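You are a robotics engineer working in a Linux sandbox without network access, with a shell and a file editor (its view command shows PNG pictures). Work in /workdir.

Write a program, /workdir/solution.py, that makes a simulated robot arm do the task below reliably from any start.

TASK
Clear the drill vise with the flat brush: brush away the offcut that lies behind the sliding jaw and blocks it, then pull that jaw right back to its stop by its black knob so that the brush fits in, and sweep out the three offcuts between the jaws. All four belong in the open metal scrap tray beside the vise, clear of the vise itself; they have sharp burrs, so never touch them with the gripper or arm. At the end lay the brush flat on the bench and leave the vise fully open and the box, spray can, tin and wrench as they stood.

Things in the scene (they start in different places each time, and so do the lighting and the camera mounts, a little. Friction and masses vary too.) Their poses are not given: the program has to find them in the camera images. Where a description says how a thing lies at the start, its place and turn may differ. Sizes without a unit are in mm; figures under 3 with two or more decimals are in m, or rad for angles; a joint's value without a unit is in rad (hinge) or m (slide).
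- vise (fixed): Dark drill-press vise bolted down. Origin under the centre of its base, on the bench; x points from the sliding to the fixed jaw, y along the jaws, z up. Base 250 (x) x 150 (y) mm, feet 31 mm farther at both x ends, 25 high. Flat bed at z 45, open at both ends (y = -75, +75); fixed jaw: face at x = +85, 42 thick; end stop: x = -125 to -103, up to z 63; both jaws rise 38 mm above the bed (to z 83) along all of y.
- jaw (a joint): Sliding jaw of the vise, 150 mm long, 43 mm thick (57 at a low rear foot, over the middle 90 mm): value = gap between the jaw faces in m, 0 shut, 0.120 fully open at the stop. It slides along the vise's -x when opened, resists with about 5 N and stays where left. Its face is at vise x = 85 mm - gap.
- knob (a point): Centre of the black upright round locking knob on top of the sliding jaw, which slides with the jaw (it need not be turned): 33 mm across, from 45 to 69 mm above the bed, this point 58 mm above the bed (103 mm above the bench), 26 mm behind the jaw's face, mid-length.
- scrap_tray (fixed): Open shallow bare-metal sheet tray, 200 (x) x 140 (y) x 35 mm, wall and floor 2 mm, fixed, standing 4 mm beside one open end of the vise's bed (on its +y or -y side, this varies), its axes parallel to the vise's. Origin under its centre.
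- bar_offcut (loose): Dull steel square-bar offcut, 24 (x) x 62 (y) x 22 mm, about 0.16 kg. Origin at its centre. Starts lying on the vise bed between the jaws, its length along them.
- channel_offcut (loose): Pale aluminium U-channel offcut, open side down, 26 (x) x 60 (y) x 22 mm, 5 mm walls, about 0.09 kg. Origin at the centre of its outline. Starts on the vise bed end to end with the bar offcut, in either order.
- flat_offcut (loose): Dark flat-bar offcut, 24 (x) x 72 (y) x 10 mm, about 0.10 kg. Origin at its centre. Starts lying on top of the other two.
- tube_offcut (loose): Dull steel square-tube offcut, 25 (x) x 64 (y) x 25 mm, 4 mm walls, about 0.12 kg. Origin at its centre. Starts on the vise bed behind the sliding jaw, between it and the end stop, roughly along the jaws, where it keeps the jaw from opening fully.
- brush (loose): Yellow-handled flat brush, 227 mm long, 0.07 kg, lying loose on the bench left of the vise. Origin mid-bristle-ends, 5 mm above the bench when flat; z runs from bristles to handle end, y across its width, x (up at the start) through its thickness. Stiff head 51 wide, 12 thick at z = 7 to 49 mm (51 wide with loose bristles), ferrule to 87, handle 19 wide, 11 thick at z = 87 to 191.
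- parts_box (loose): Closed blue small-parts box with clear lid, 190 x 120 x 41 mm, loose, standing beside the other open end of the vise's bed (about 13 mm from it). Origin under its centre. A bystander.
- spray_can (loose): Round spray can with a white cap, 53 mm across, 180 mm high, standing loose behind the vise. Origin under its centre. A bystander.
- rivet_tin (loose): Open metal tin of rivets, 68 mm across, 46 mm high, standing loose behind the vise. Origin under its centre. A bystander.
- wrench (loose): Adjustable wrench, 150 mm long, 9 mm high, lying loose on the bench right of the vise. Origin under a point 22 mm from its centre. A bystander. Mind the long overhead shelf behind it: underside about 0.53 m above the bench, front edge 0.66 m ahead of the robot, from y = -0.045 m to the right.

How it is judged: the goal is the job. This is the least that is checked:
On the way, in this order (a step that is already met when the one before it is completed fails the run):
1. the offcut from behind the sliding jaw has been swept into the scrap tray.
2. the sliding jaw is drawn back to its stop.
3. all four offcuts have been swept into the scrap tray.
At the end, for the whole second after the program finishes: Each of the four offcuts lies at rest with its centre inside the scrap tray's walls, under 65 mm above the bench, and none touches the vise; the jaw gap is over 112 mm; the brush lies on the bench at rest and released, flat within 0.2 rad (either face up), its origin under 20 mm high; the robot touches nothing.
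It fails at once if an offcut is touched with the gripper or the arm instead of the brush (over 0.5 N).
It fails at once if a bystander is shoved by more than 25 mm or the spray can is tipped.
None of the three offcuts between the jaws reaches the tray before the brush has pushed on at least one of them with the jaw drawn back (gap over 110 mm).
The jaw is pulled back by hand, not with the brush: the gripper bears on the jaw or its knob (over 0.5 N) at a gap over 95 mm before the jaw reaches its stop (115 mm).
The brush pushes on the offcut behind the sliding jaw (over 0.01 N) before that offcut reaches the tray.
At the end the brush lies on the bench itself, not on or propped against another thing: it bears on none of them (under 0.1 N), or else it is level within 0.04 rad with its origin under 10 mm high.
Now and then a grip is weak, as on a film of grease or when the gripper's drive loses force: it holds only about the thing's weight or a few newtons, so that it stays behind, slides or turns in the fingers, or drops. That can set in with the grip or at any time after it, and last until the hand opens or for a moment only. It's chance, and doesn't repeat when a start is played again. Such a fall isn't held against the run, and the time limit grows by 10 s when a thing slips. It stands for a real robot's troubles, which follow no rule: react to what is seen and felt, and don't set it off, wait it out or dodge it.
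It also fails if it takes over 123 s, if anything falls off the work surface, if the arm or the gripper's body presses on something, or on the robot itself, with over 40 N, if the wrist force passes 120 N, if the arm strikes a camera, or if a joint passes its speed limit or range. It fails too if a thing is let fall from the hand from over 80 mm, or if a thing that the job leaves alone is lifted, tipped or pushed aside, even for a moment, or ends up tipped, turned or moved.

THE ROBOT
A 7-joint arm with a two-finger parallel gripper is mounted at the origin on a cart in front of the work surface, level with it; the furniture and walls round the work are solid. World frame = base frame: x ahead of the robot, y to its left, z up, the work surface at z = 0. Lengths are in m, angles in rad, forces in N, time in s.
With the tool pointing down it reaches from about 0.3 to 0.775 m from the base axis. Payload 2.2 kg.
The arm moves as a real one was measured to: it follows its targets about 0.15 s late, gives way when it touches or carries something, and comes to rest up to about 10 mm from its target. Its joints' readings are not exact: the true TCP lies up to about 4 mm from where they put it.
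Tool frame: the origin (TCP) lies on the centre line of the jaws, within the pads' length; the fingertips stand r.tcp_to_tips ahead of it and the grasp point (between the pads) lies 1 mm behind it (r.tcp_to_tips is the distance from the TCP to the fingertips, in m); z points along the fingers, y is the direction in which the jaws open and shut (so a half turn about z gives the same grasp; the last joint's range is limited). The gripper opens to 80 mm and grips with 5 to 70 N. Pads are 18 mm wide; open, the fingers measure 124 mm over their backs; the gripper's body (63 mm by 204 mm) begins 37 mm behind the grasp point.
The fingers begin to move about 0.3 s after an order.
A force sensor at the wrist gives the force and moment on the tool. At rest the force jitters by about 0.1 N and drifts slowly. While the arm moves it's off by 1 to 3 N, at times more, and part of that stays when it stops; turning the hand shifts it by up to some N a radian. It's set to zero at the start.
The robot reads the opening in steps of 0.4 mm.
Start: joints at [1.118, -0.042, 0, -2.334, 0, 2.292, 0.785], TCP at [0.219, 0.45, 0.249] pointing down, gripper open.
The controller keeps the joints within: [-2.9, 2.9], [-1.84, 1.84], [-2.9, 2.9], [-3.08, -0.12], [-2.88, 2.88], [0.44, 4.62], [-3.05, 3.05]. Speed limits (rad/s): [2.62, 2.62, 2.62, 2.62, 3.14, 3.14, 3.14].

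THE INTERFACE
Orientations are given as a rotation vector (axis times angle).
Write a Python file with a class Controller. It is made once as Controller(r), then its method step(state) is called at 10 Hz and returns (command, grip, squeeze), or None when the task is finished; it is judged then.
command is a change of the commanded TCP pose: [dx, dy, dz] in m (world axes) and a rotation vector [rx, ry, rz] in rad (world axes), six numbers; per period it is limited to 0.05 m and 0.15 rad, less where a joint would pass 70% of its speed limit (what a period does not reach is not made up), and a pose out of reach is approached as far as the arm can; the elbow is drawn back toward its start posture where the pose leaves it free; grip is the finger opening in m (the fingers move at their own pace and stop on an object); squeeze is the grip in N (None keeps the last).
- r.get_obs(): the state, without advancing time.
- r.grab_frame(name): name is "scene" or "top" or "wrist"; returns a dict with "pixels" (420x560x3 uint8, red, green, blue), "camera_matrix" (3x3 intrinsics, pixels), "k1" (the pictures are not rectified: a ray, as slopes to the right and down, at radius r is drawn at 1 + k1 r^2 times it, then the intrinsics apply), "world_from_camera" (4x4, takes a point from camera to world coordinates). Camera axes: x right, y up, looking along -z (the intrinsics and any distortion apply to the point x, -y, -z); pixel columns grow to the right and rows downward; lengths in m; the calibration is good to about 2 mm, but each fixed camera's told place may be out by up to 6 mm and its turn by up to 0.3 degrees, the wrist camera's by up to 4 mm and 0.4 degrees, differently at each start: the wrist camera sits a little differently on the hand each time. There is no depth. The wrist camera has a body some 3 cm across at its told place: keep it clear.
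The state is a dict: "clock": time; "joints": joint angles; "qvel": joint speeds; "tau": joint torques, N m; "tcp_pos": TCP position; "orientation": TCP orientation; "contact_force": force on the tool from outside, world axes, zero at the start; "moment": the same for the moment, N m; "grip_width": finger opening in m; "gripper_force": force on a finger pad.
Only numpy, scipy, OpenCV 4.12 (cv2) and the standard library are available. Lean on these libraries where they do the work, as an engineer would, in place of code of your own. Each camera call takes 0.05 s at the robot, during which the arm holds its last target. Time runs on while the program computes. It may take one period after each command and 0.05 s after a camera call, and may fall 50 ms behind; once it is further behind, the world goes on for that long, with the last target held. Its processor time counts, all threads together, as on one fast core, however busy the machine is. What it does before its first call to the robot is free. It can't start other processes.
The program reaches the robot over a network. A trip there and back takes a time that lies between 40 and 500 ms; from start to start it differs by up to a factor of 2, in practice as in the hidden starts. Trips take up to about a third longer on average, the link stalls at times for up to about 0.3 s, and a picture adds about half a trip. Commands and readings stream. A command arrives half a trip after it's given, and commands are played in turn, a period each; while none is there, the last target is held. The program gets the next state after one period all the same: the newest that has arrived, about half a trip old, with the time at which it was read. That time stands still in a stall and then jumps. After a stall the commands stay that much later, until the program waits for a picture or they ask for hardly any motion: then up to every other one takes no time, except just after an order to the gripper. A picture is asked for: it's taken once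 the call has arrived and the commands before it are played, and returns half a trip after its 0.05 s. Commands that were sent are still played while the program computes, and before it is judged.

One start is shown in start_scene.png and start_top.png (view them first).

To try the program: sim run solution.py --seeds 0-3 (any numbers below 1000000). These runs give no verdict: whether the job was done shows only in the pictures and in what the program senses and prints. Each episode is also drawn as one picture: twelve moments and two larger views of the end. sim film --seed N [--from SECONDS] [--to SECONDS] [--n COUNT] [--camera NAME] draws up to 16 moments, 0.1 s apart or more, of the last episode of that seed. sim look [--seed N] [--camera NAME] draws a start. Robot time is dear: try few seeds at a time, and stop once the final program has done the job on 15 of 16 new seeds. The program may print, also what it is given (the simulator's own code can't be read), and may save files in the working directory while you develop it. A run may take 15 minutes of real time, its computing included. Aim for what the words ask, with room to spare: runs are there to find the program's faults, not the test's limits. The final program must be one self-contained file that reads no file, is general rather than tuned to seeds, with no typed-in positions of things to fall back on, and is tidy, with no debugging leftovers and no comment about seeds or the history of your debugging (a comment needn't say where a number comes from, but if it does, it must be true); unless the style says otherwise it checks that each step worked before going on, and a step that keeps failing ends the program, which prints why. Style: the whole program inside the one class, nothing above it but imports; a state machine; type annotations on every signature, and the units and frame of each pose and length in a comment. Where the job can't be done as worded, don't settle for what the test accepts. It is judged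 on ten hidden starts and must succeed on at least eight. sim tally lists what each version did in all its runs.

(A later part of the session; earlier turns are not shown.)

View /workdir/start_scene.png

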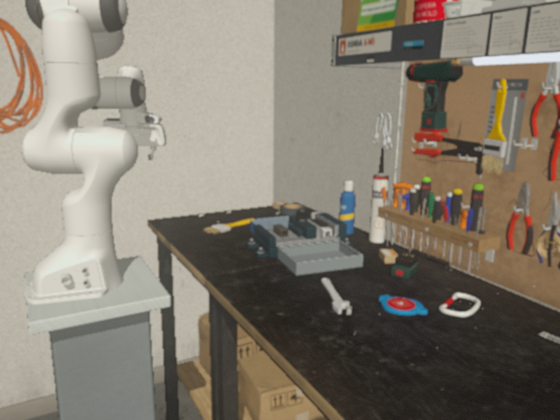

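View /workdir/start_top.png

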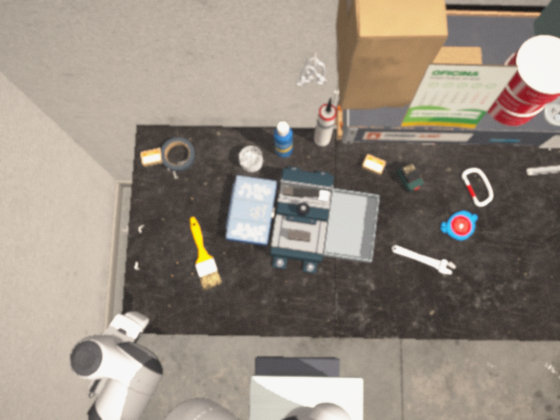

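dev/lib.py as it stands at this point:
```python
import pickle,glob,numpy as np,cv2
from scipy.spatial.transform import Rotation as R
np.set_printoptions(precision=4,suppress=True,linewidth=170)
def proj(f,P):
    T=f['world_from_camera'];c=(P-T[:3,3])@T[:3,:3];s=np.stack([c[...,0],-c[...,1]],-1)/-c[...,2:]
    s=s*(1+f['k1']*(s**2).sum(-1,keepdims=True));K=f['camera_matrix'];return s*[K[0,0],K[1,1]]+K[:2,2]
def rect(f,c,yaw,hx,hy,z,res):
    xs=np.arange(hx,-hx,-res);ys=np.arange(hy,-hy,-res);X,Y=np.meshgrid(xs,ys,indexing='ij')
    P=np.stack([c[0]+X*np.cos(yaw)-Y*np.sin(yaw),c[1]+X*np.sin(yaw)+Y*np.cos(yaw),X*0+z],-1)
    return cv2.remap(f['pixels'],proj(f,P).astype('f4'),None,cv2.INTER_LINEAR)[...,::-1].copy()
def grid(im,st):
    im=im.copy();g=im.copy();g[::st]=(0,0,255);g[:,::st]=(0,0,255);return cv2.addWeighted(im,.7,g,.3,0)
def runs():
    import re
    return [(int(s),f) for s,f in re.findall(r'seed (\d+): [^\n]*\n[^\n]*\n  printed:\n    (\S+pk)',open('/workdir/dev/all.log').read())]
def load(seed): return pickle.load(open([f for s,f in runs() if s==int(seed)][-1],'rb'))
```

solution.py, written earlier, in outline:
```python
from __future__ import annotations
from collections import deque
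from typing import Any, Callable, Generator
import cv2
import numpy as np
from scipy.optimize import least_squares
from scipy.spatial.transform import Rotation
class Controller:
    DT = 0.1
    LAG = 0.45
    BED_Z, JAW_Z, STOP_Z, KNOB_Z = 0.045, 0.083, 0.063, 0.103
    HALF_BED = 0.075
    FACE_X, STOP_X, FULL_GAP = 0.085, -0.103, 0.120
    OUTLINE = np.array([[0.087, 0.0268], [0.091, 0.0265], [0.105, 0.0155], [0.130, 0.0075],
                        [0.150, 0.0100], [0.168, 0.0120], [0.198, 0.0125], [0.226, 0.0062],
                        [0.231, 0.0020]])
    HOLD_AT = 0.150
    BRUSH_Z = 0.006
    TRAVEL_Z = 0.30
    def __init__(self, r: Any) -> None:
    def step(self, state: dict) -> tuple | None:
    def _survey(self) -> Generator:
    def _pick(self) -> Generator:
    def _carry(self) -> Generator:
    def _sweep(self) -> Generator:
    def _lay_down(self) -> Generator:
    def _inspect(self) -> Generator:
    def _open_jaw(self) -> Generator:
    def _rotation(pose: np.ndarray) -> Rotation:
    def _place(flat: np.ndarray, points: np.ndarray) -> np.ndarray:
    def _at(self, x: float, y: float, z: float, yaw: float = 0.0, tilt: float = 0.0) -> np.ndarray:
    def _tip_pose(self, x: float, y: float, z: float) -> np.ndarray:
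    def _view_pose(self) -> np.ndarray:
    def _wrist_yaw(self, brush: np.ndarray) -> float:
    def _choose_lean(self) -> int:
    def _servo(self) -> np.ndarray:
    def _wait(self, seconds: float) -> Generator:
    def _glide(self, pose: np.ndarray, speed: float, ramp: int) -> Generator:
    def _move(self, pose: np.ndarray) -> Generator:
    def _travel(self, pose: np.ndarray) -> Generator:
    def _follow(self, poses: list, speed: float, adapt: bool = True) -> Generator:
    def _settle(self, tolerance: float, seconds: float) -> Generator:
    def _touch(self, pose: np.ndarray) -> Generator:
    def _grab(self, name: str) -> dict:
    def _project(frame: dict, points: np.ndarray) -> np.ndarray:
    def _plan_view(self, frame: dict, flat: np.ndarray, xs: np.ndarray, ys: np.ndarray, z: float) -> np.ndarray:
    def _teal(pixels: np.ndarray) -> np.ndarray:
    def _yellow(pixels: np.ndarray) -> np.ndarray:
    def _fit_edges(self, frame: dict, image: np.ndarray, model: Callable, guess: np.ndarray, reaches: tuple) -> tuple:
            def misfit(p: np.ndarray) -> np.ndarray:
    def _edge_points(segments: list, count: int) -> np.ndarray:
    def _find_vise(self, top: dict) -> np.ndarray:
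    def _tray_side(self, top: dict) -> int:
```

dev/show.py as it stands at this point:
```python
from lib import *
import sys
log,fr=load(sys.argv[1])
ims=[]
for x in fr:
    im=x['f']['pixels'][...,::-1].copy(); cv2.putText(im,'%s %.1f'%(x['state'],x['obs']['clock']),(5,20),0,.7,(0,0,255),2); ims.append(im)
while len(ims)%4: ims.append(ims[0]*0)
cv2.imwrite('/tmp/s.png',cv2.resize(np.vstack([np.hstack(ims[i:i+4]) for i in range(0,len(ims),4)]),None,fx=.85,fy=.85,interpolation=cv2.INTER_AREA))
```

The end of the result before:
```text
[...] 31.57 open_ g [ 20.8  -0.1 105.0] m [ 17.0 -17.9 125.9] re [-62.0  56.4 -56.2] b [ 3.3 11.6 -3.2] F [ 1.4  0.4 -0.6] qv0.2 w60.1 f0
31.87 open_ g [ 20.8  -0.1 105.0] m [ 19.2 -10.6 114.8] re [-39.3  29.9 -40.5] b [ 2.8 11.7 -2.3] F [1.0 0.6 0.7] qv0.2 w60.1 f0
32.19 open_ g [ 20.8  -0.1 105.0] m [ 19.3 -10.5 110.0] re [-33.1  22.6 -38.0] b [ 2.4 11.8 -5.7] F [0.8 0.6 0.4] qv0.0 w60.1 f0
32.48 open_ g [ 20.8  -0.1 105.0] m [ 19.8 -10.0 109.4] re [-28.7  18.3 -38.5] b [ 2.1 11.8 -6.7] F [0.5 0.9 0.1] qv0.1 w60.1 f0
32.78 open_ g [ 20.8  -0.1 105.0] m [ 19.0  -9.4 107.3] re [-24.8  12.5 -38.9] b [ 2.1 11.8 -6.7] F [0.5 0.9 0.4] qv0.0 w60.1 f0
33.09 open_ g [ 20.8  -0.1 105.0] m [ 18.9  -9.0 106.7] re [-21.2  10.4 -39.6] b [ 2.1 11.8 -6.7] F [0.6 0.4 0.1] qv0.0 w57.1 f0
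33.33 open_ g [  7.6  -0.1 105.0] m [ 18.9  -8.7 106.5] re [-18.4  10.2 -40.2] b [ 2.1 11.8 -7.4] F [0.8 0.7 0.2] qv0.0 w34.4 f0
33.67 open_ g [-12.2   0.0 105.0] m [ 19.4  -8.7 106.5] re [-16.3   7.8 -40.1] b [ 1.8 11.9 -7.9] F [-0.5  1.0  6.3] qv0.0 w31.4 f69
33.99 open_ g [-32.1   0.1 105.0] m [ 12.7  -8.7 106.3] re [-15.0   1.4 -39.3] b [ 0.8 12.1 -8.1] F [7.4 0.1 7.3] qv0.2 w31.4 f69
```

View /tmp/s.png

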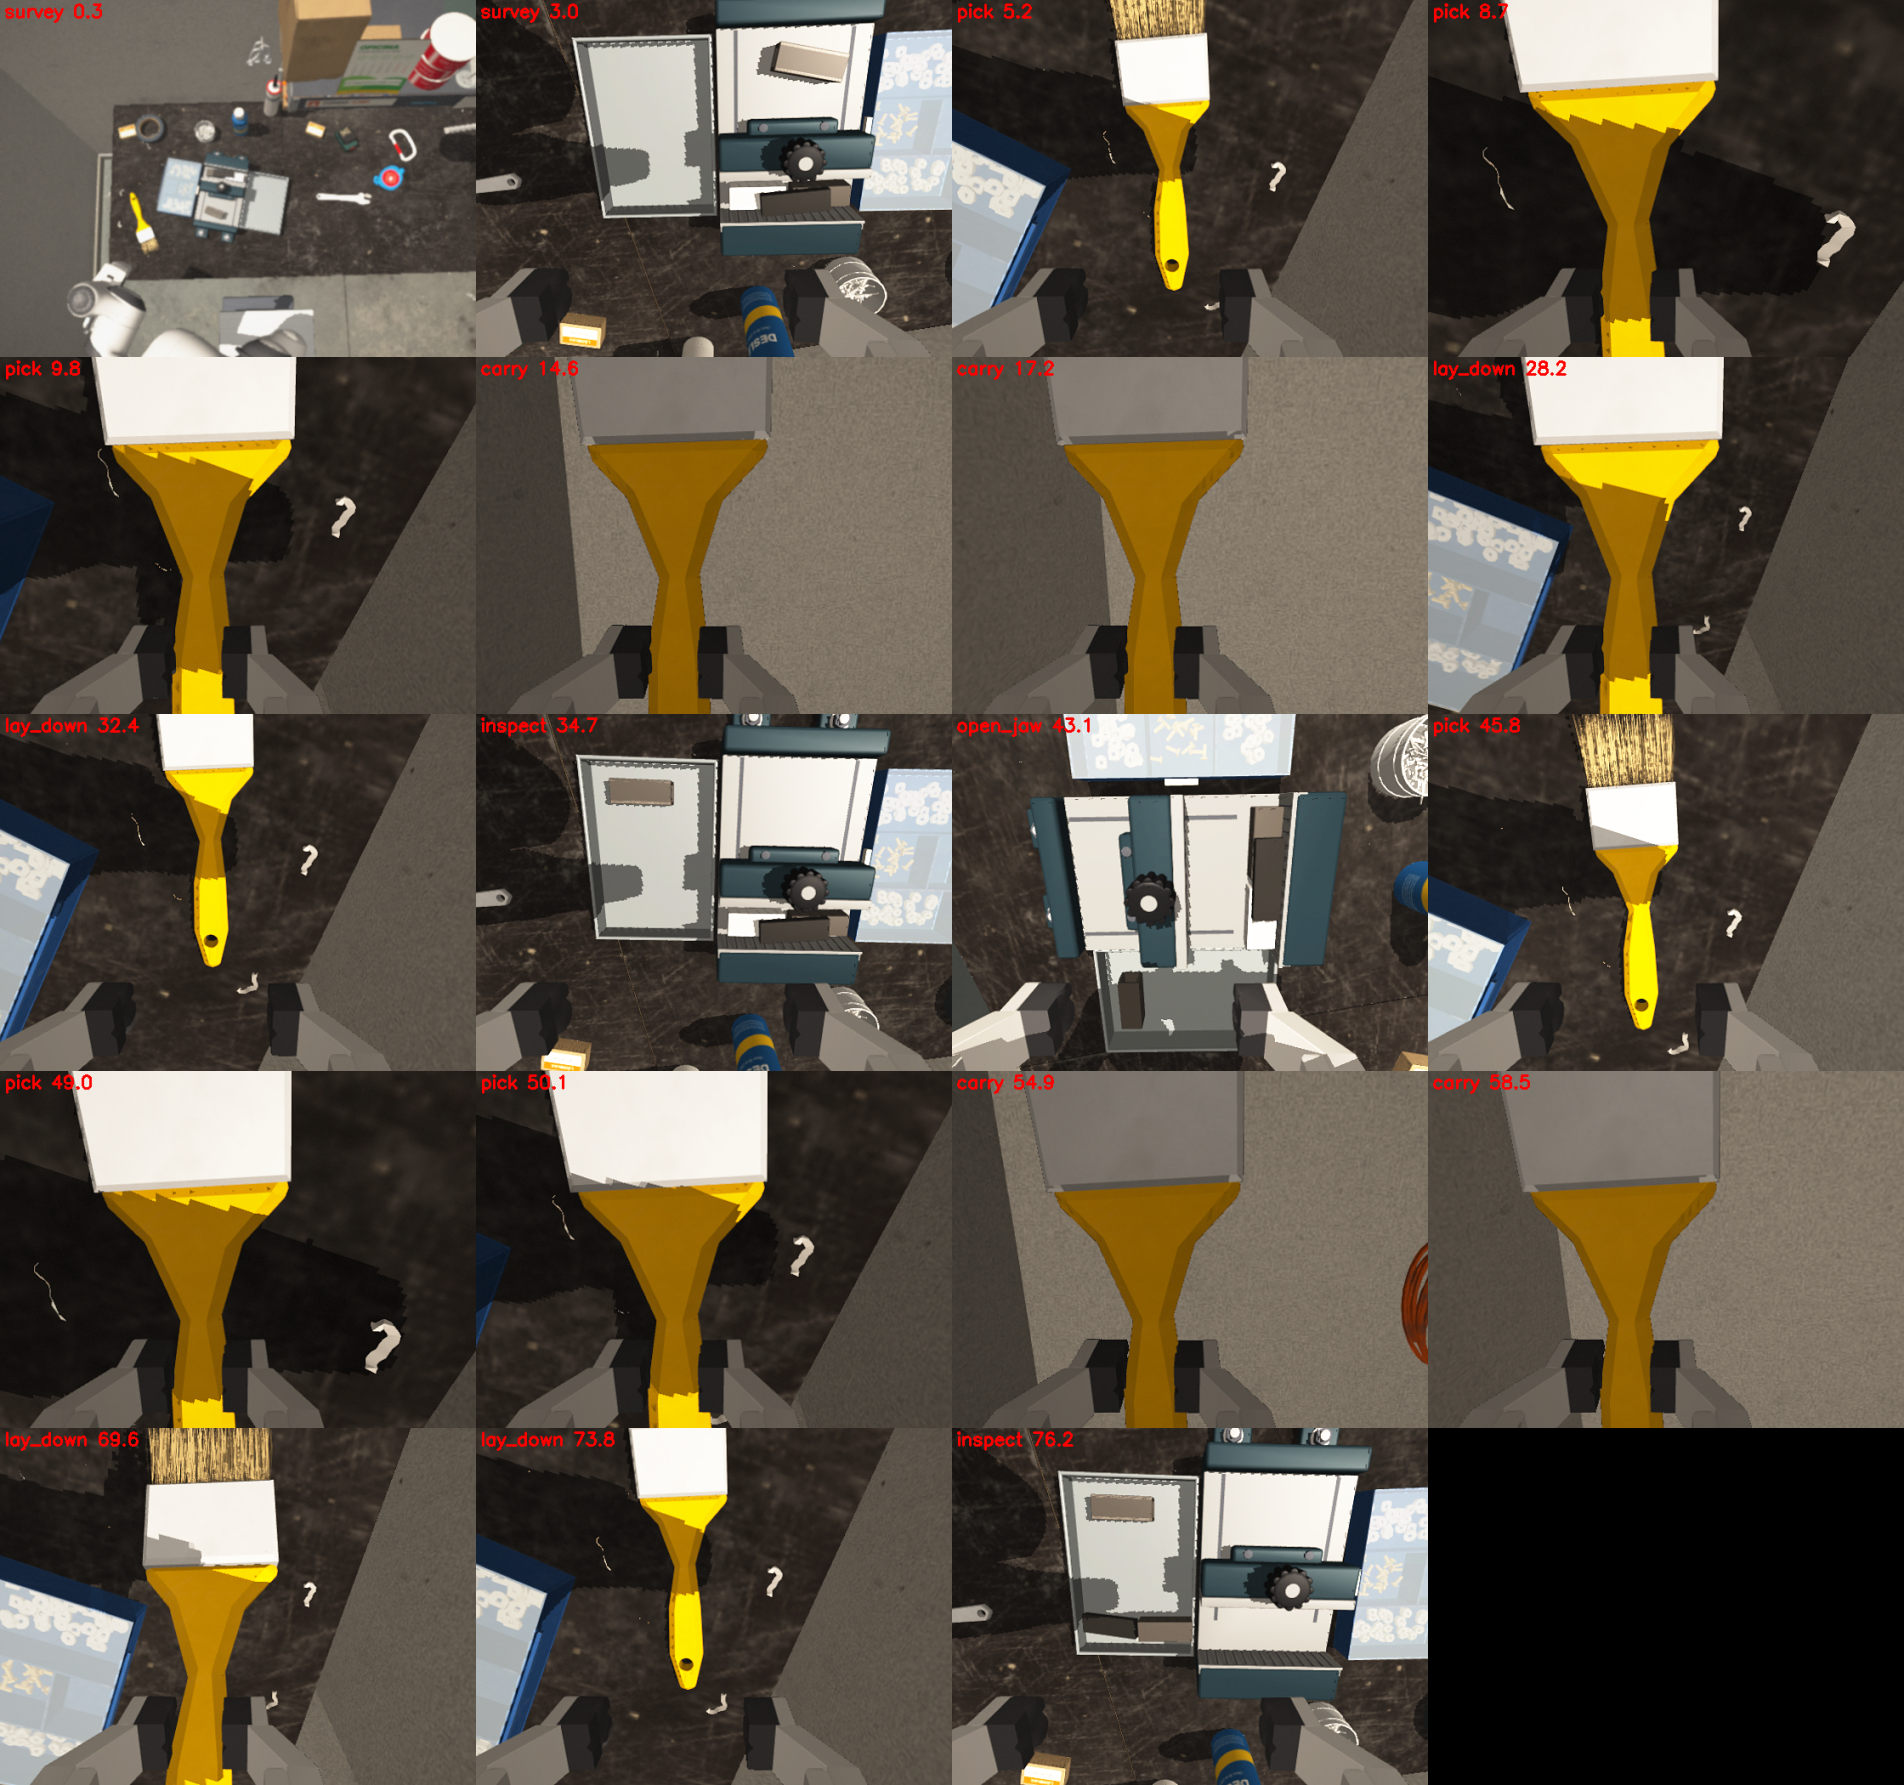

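```bash
cd /workdir/dev; cat > t4.py <<'E'
from lib import *
import sys
lim=np.array([2.62]*4+[3.14]*3)
for s in sys.argv[1:]:
    log,fr=load(s); cur=None
    import itertools
    for k,g in itertools.groupby(log,lambda l:l['state']):
        g=list(g); q=np.array([l['qvel'] for l in g])/lim; j=np.array([l['joints'] for l in g])
        if abs(q).max()>.5: print(s,k,round(g[0]['clock']),abs(q).max(0).round(2),j.min(0).round(1),j.max(0).round(1))
E
python3 t4.py 0 1 2 3 4; cat > sheet.py <<'E'
from lib import *
import sys
ims=[]
for s in sys.argv[2:]:
    log,fr=load(s); x=[x for x in fr if x['state'] in('inspect','survey') and x['name']=='wrist']
    for k in sys.argv[1].split(','):
        im=x[int(k)]['f']['pixels'][:330,:,::-1].copy(); cv2.putText(im,s,(5,20),0,.7,(0,0,255),2); ims.append(im)
while len(ims)%3: ims.append(ims[0]*0)
cv2.imwrite('/tmp/s.png',np.vstack([np.hstack(ims[i:i+3]) for i in range(0,len(ims),3)]))
E
python3 sheet.py 0,1,-1 1 3 4
```

View /tmp/s.png

```text
0 carry 12 [0.27 0.22 0.25 0.39 0.25 0.33 0.52] [-0.6  0.2 -0.6 -2.3 -0.3  0.8 -2.4] [ 1.2  0.9  0.2 -1.1  1.5  2.6  1.5]
0 inspect 31 [0.09 0.16 0.06 0.13 0.61 0.24 0.48] [-0.5 -0.1  0.4 -2.4  0.   1.8  1.2] [-0.2  0.4  0.6 -2.1  1.8  2.3  2.8]
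0 carry 64 [0.24 0.22 0.25 0.36 0.23 0.31 0.54] [-0.4  0.  -0.6 -2.5 -0.3  0.9 -2.4] [ 1.3  0.9  0.  -1.4  1.5  2.6  1.4]
0 inspect 83 [0.22 0.18 0.15 0.14 0.53 0.19 0.45] [-0.6  0.2  0.3 -2.1 -0.   2.   1.3] [-0.1  0.6  0.7 -1.8  1.6  2.3  2.8]
1 survey 0 [0.19 0.22 0.17 0.25 0.1  0.05 0.68] [ 0.6 -0.2 -0.5 -2.4 -0.   2.2 -2.2] [ 1.1  0.1  0.  -2.1  0.   2.3  0.8]
1 carry 9 [0.58 0.27 0.67 0.3  0.42 0.34 0.66] [ 0.8  0.4 -1.3 -2.2 -0.8  1.7 -2.3] [ 1.8  1.   0.  -1.7 -0.   2.8 -0.2]
1 lay_down 20 [0.16 0.29 0.31 0.29 0.61 0.38 0.68] [ 0.8  0.  -0.8 -2.4 -1.4  1.8 -2.2] [ 1.2  0.8 -0.  -1.8 -0.   2.8  0.2]
1 carry 44 [0.51 0.29 0.57 0.34 0.51 0.45 0.69] [ 0.7  0.2 -1.  -2.3 -1.2  1.6 -2.2] [ 1.6  0.8  0.1 -1.8 -0.1  2.8  0.1]
1 lay_down 55 [0.19 0.33 0.34 0.25 0.56 0.31 0.67] [ 0.7  0.2 -0.8 -2.3 -1.3  1.9 -2.2] [ 1.1  0.9  0.  -1.8 -0.1  2.8  0. ]
2 survey 0 [0.14 0.19 0.19 0.19 0.09 0.02 0.66] [ 0.7 -0.2 -0.6 -2.4 -0.1  2.2 -1.7] [ 1.1 -0.   0.  -2.3  0.   2.3  0.8]
2 carry 9 [0.34 0.33 0.36 0.56 0.32 0.44 0.51] [-0.2  0.3 -0.5 -2.2 -0.1  0.8 -2. ] [ 1.1  1.1  0.2 -0.6  1.7  2.5  1.6]
2 lay_down 23 [0.2  0.21 0.11 0.29 0.31 0.31 0.52] [-0.6  0.1  0.1 -2.4 -0.6  1.2 -1.9] [ 0.6  0.8  0.5 -1.5  1.3  2.5  1.4]
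2 carry 50 [0.24 0.23 0.25 0.44 0.31 0.35 0.52] [-0.1  0.1 -0.5 -2.4 -0.2  0.9 -1.9] [ 1.2  0.8  0.1 -1.2  1.8  2.6  1.4]
2 lay_down 65 [0.26 0.18 0.12 0.32 0.34 0.33 0.51] [-0.8  0.4  0.1 -2.  -0.6  1.  -1.8] [ 0.6  0.9  0.6 -1.2  1.2  2.5  1.6]
3 survey 0 [0.12 0.14 0.15 0.14 0.03 0.02 0.63] [ 0.8 -0.2 -0.5 -2.4 -0.1  2.2 -1.8] [ 1.1 -0.   0.  -2.3  0.   2.3  0.8]
3 carry 9 [0.47 0.3  0.54 0.34 0.54 0.39 0.68] [ 0.6  0.2 -0.9 -2.3 -1.1  1.6 -1.9] [ 1.3  0.8 -0.  -1.7  0.1  2.7  0.1]
3 lay_down 21 [0.24 0.25 0.23 0.2  0.49 0.43 0.68] [ 0.6  0.2 -0.5 -2.2 -1.   1.2 -1.9] [ 1.2  0.8 -0.  -1.7 -0.   2.6  0.1]
3 carry 44 [0.43 0.35 0.49 0.4  0.56 0.43 0.7 ] [ 0.5  0.  -0.7 -2.4 -1.2  1.5 -1.8] [ 1.2  0.8  0.1 -1.7 -0.1  2.7  0.2]
3 lay_down 56 [0.26 0.32 0.27 0.3  0.44 0.4  0.65] [ 0.5  0.3 -0.6 -2.1 -0.9  1.3 -1.9] [ 1.1  0.9  0.  -1.5 -0.   2.5 -0. ]
4 survey 0 [0.15 0.16 0.16 0.18 0.05 0.03 0.66] [ 0.7 -0.1 -0.4 -2.4 -0.   2.2 -1.7] [ 1.1  0.   0.  -2.2  0.   2.3  0.8]
4 carry 8 [0.28 0.19 0.28 0.37 0.26 0.33 0.56] [-0.4  0.3 -0.7 -2.2 -0.3  0.8 -2.3] [ 1.3  0.8  0.1 -1.2  1.5  2.7  1.4]
4 lay_down 22 [0.24 0.23 0.12 0.38 0.42 0.34 0.54] [-0.5  0.2  0.1 -2.4 -0.6  1.  -2.3] [ 0.7  0.9  0.6 -1.1  1.7  2.6  1.6]
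4 carry 48 [0.26 0.19 0.29 0.34 0.26 0.31 0.57] [-0.3  0.1 -0.6 -2.5 -0.4  1.  -2.3] [ 1.3  0.7  0.1 -1.5  1.4  2.7  1.4]
```

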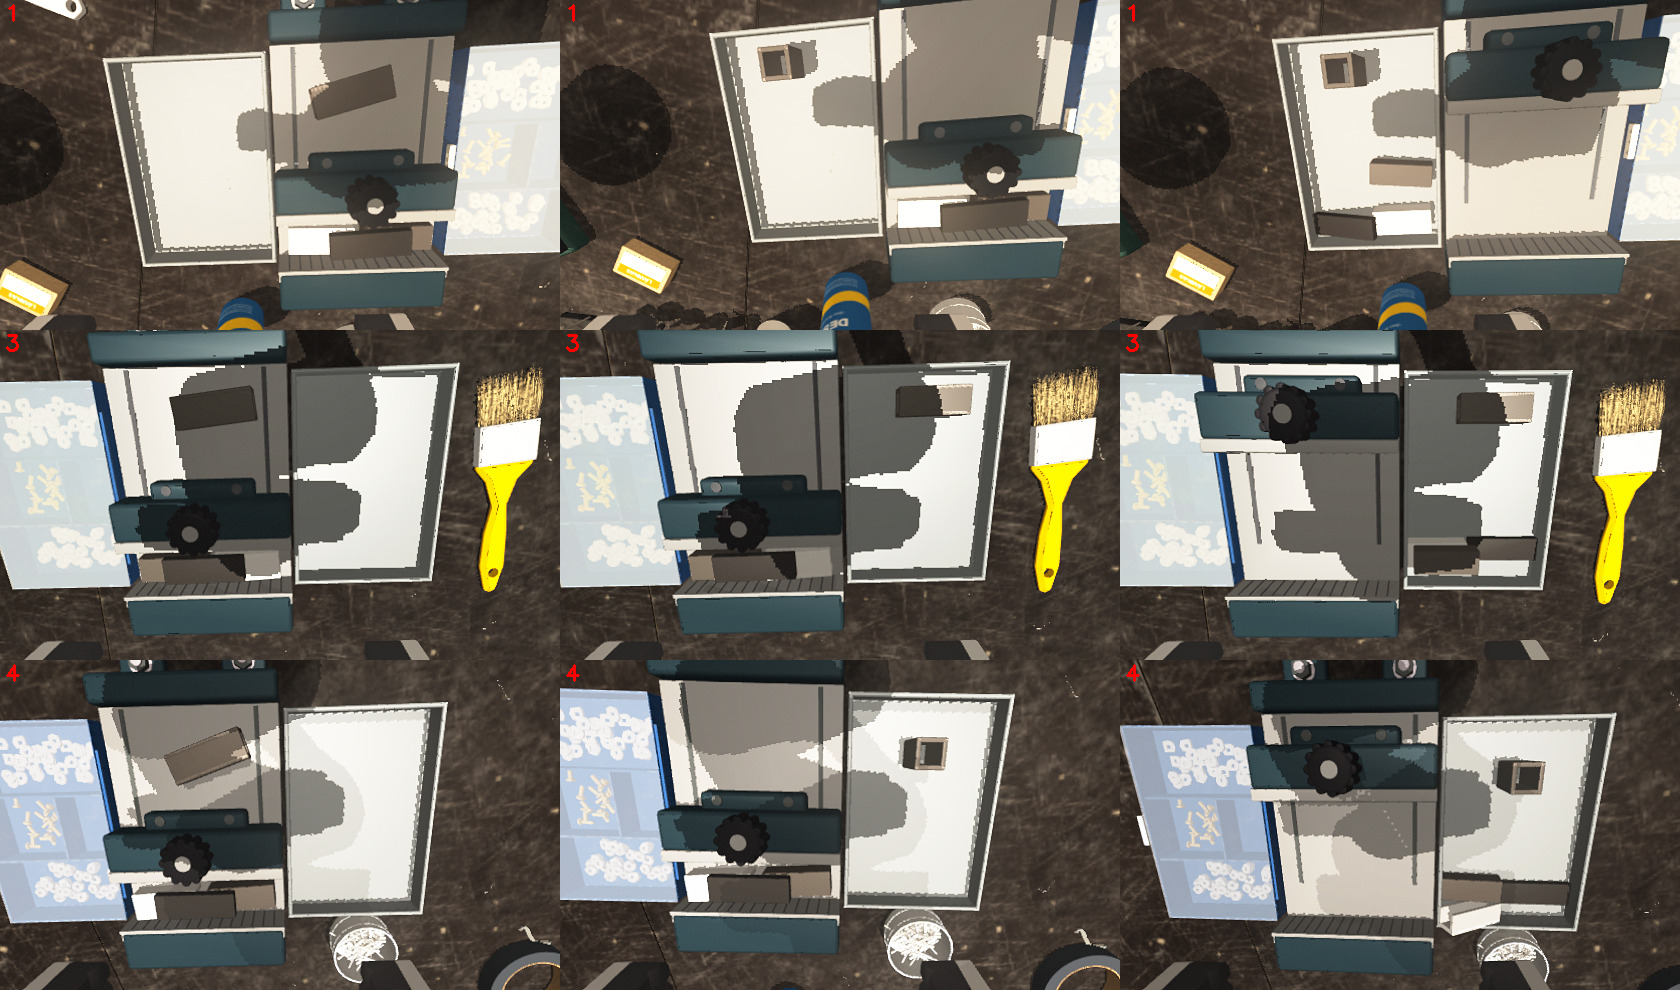

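```bash
cd /workdir/dev; cat > chroma.py <<'E'
from lib import *
import sys; sys.path.insert(0,'..')
from solution import Controller
c=Controller.__new__(Controller)
rows=[]
for s in sys.argv[1:]:
    log,fr=load(s); X=[x for x in fr if x['state'] in('inspect','survey') and x['name']=='wrist']
    v=X[-1]['v']; ims=[]
    for x in (X[0],X[-1]):
        im=c._plan_view(x['f'],v['vise'],np.arange(.11,-.11,-.0008),v['side']*np.arange(-.08,.23,.0008),.045)
        p=im.astype('f4')+1; ch=np.log(p[...,0]/p[...,2]); 
        ims+= [im[...,::-1],cv2.applyColorMap(np.clip((ch+.05)/.45*255,0,255).astype('u1'),cv2.COLORMAP_JET)]
    rows.append(np.hstack(ims))
cv2.imwrite('/tmp/s.png',np.vstack(rows))
E
python3 chroma.py 1 2 3 4
```

View /tmp/s.png

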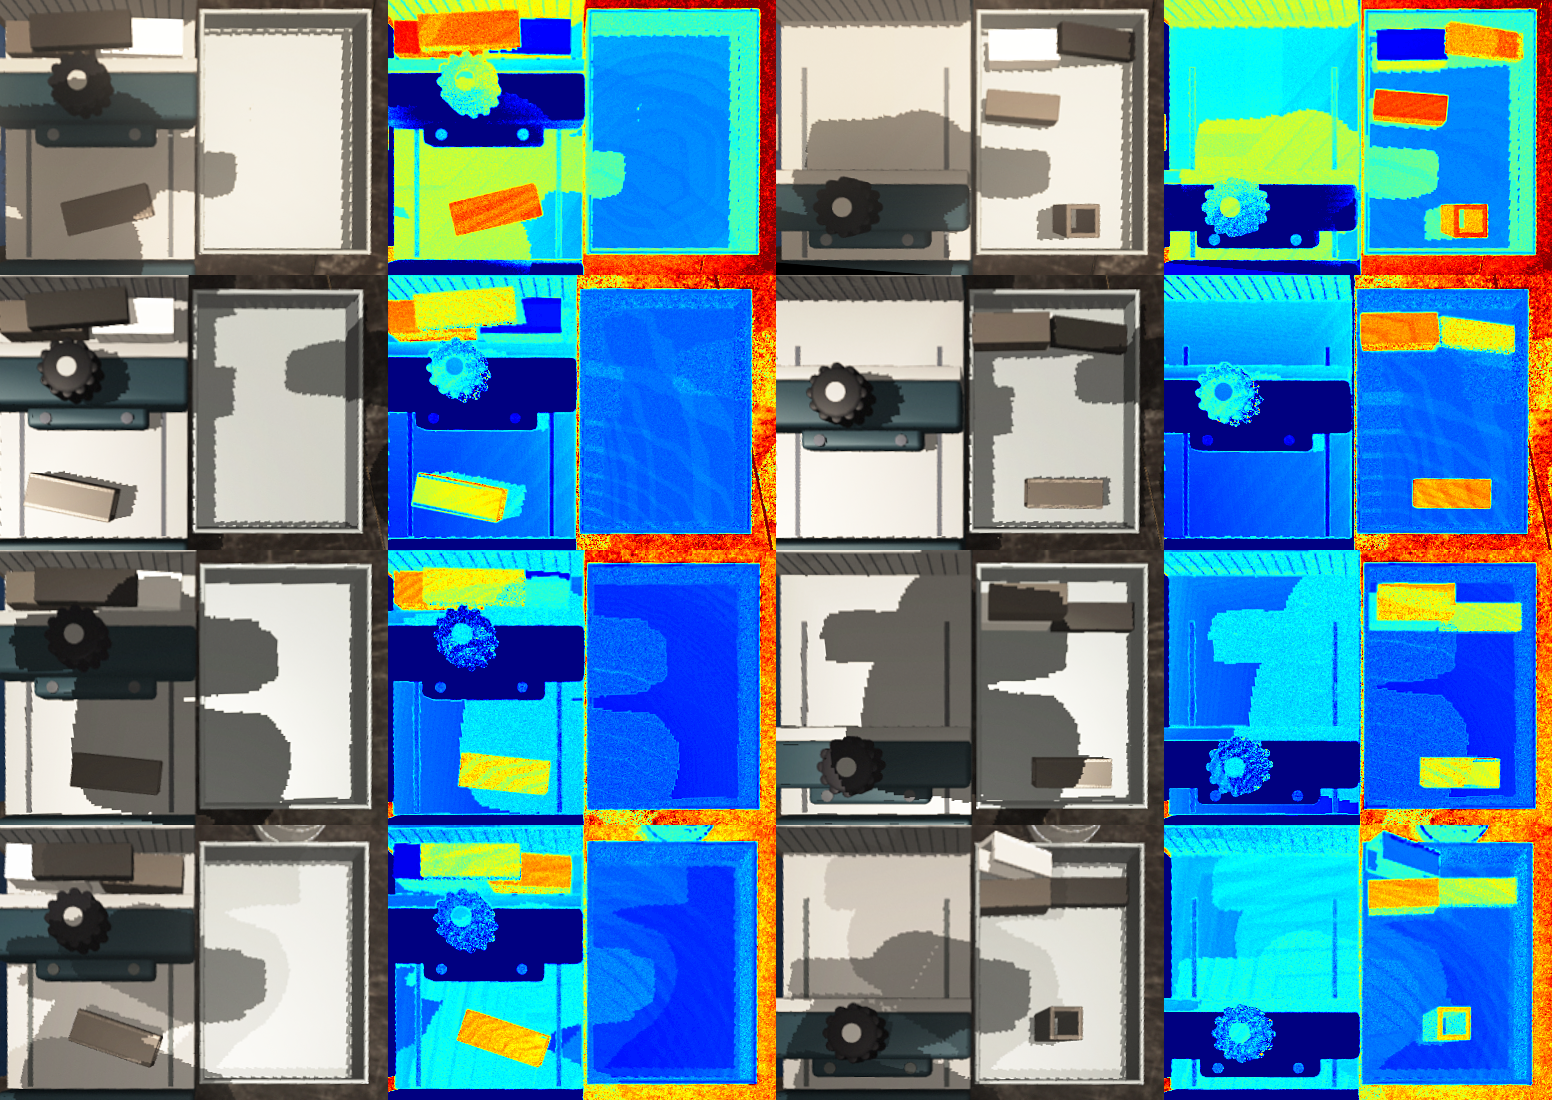

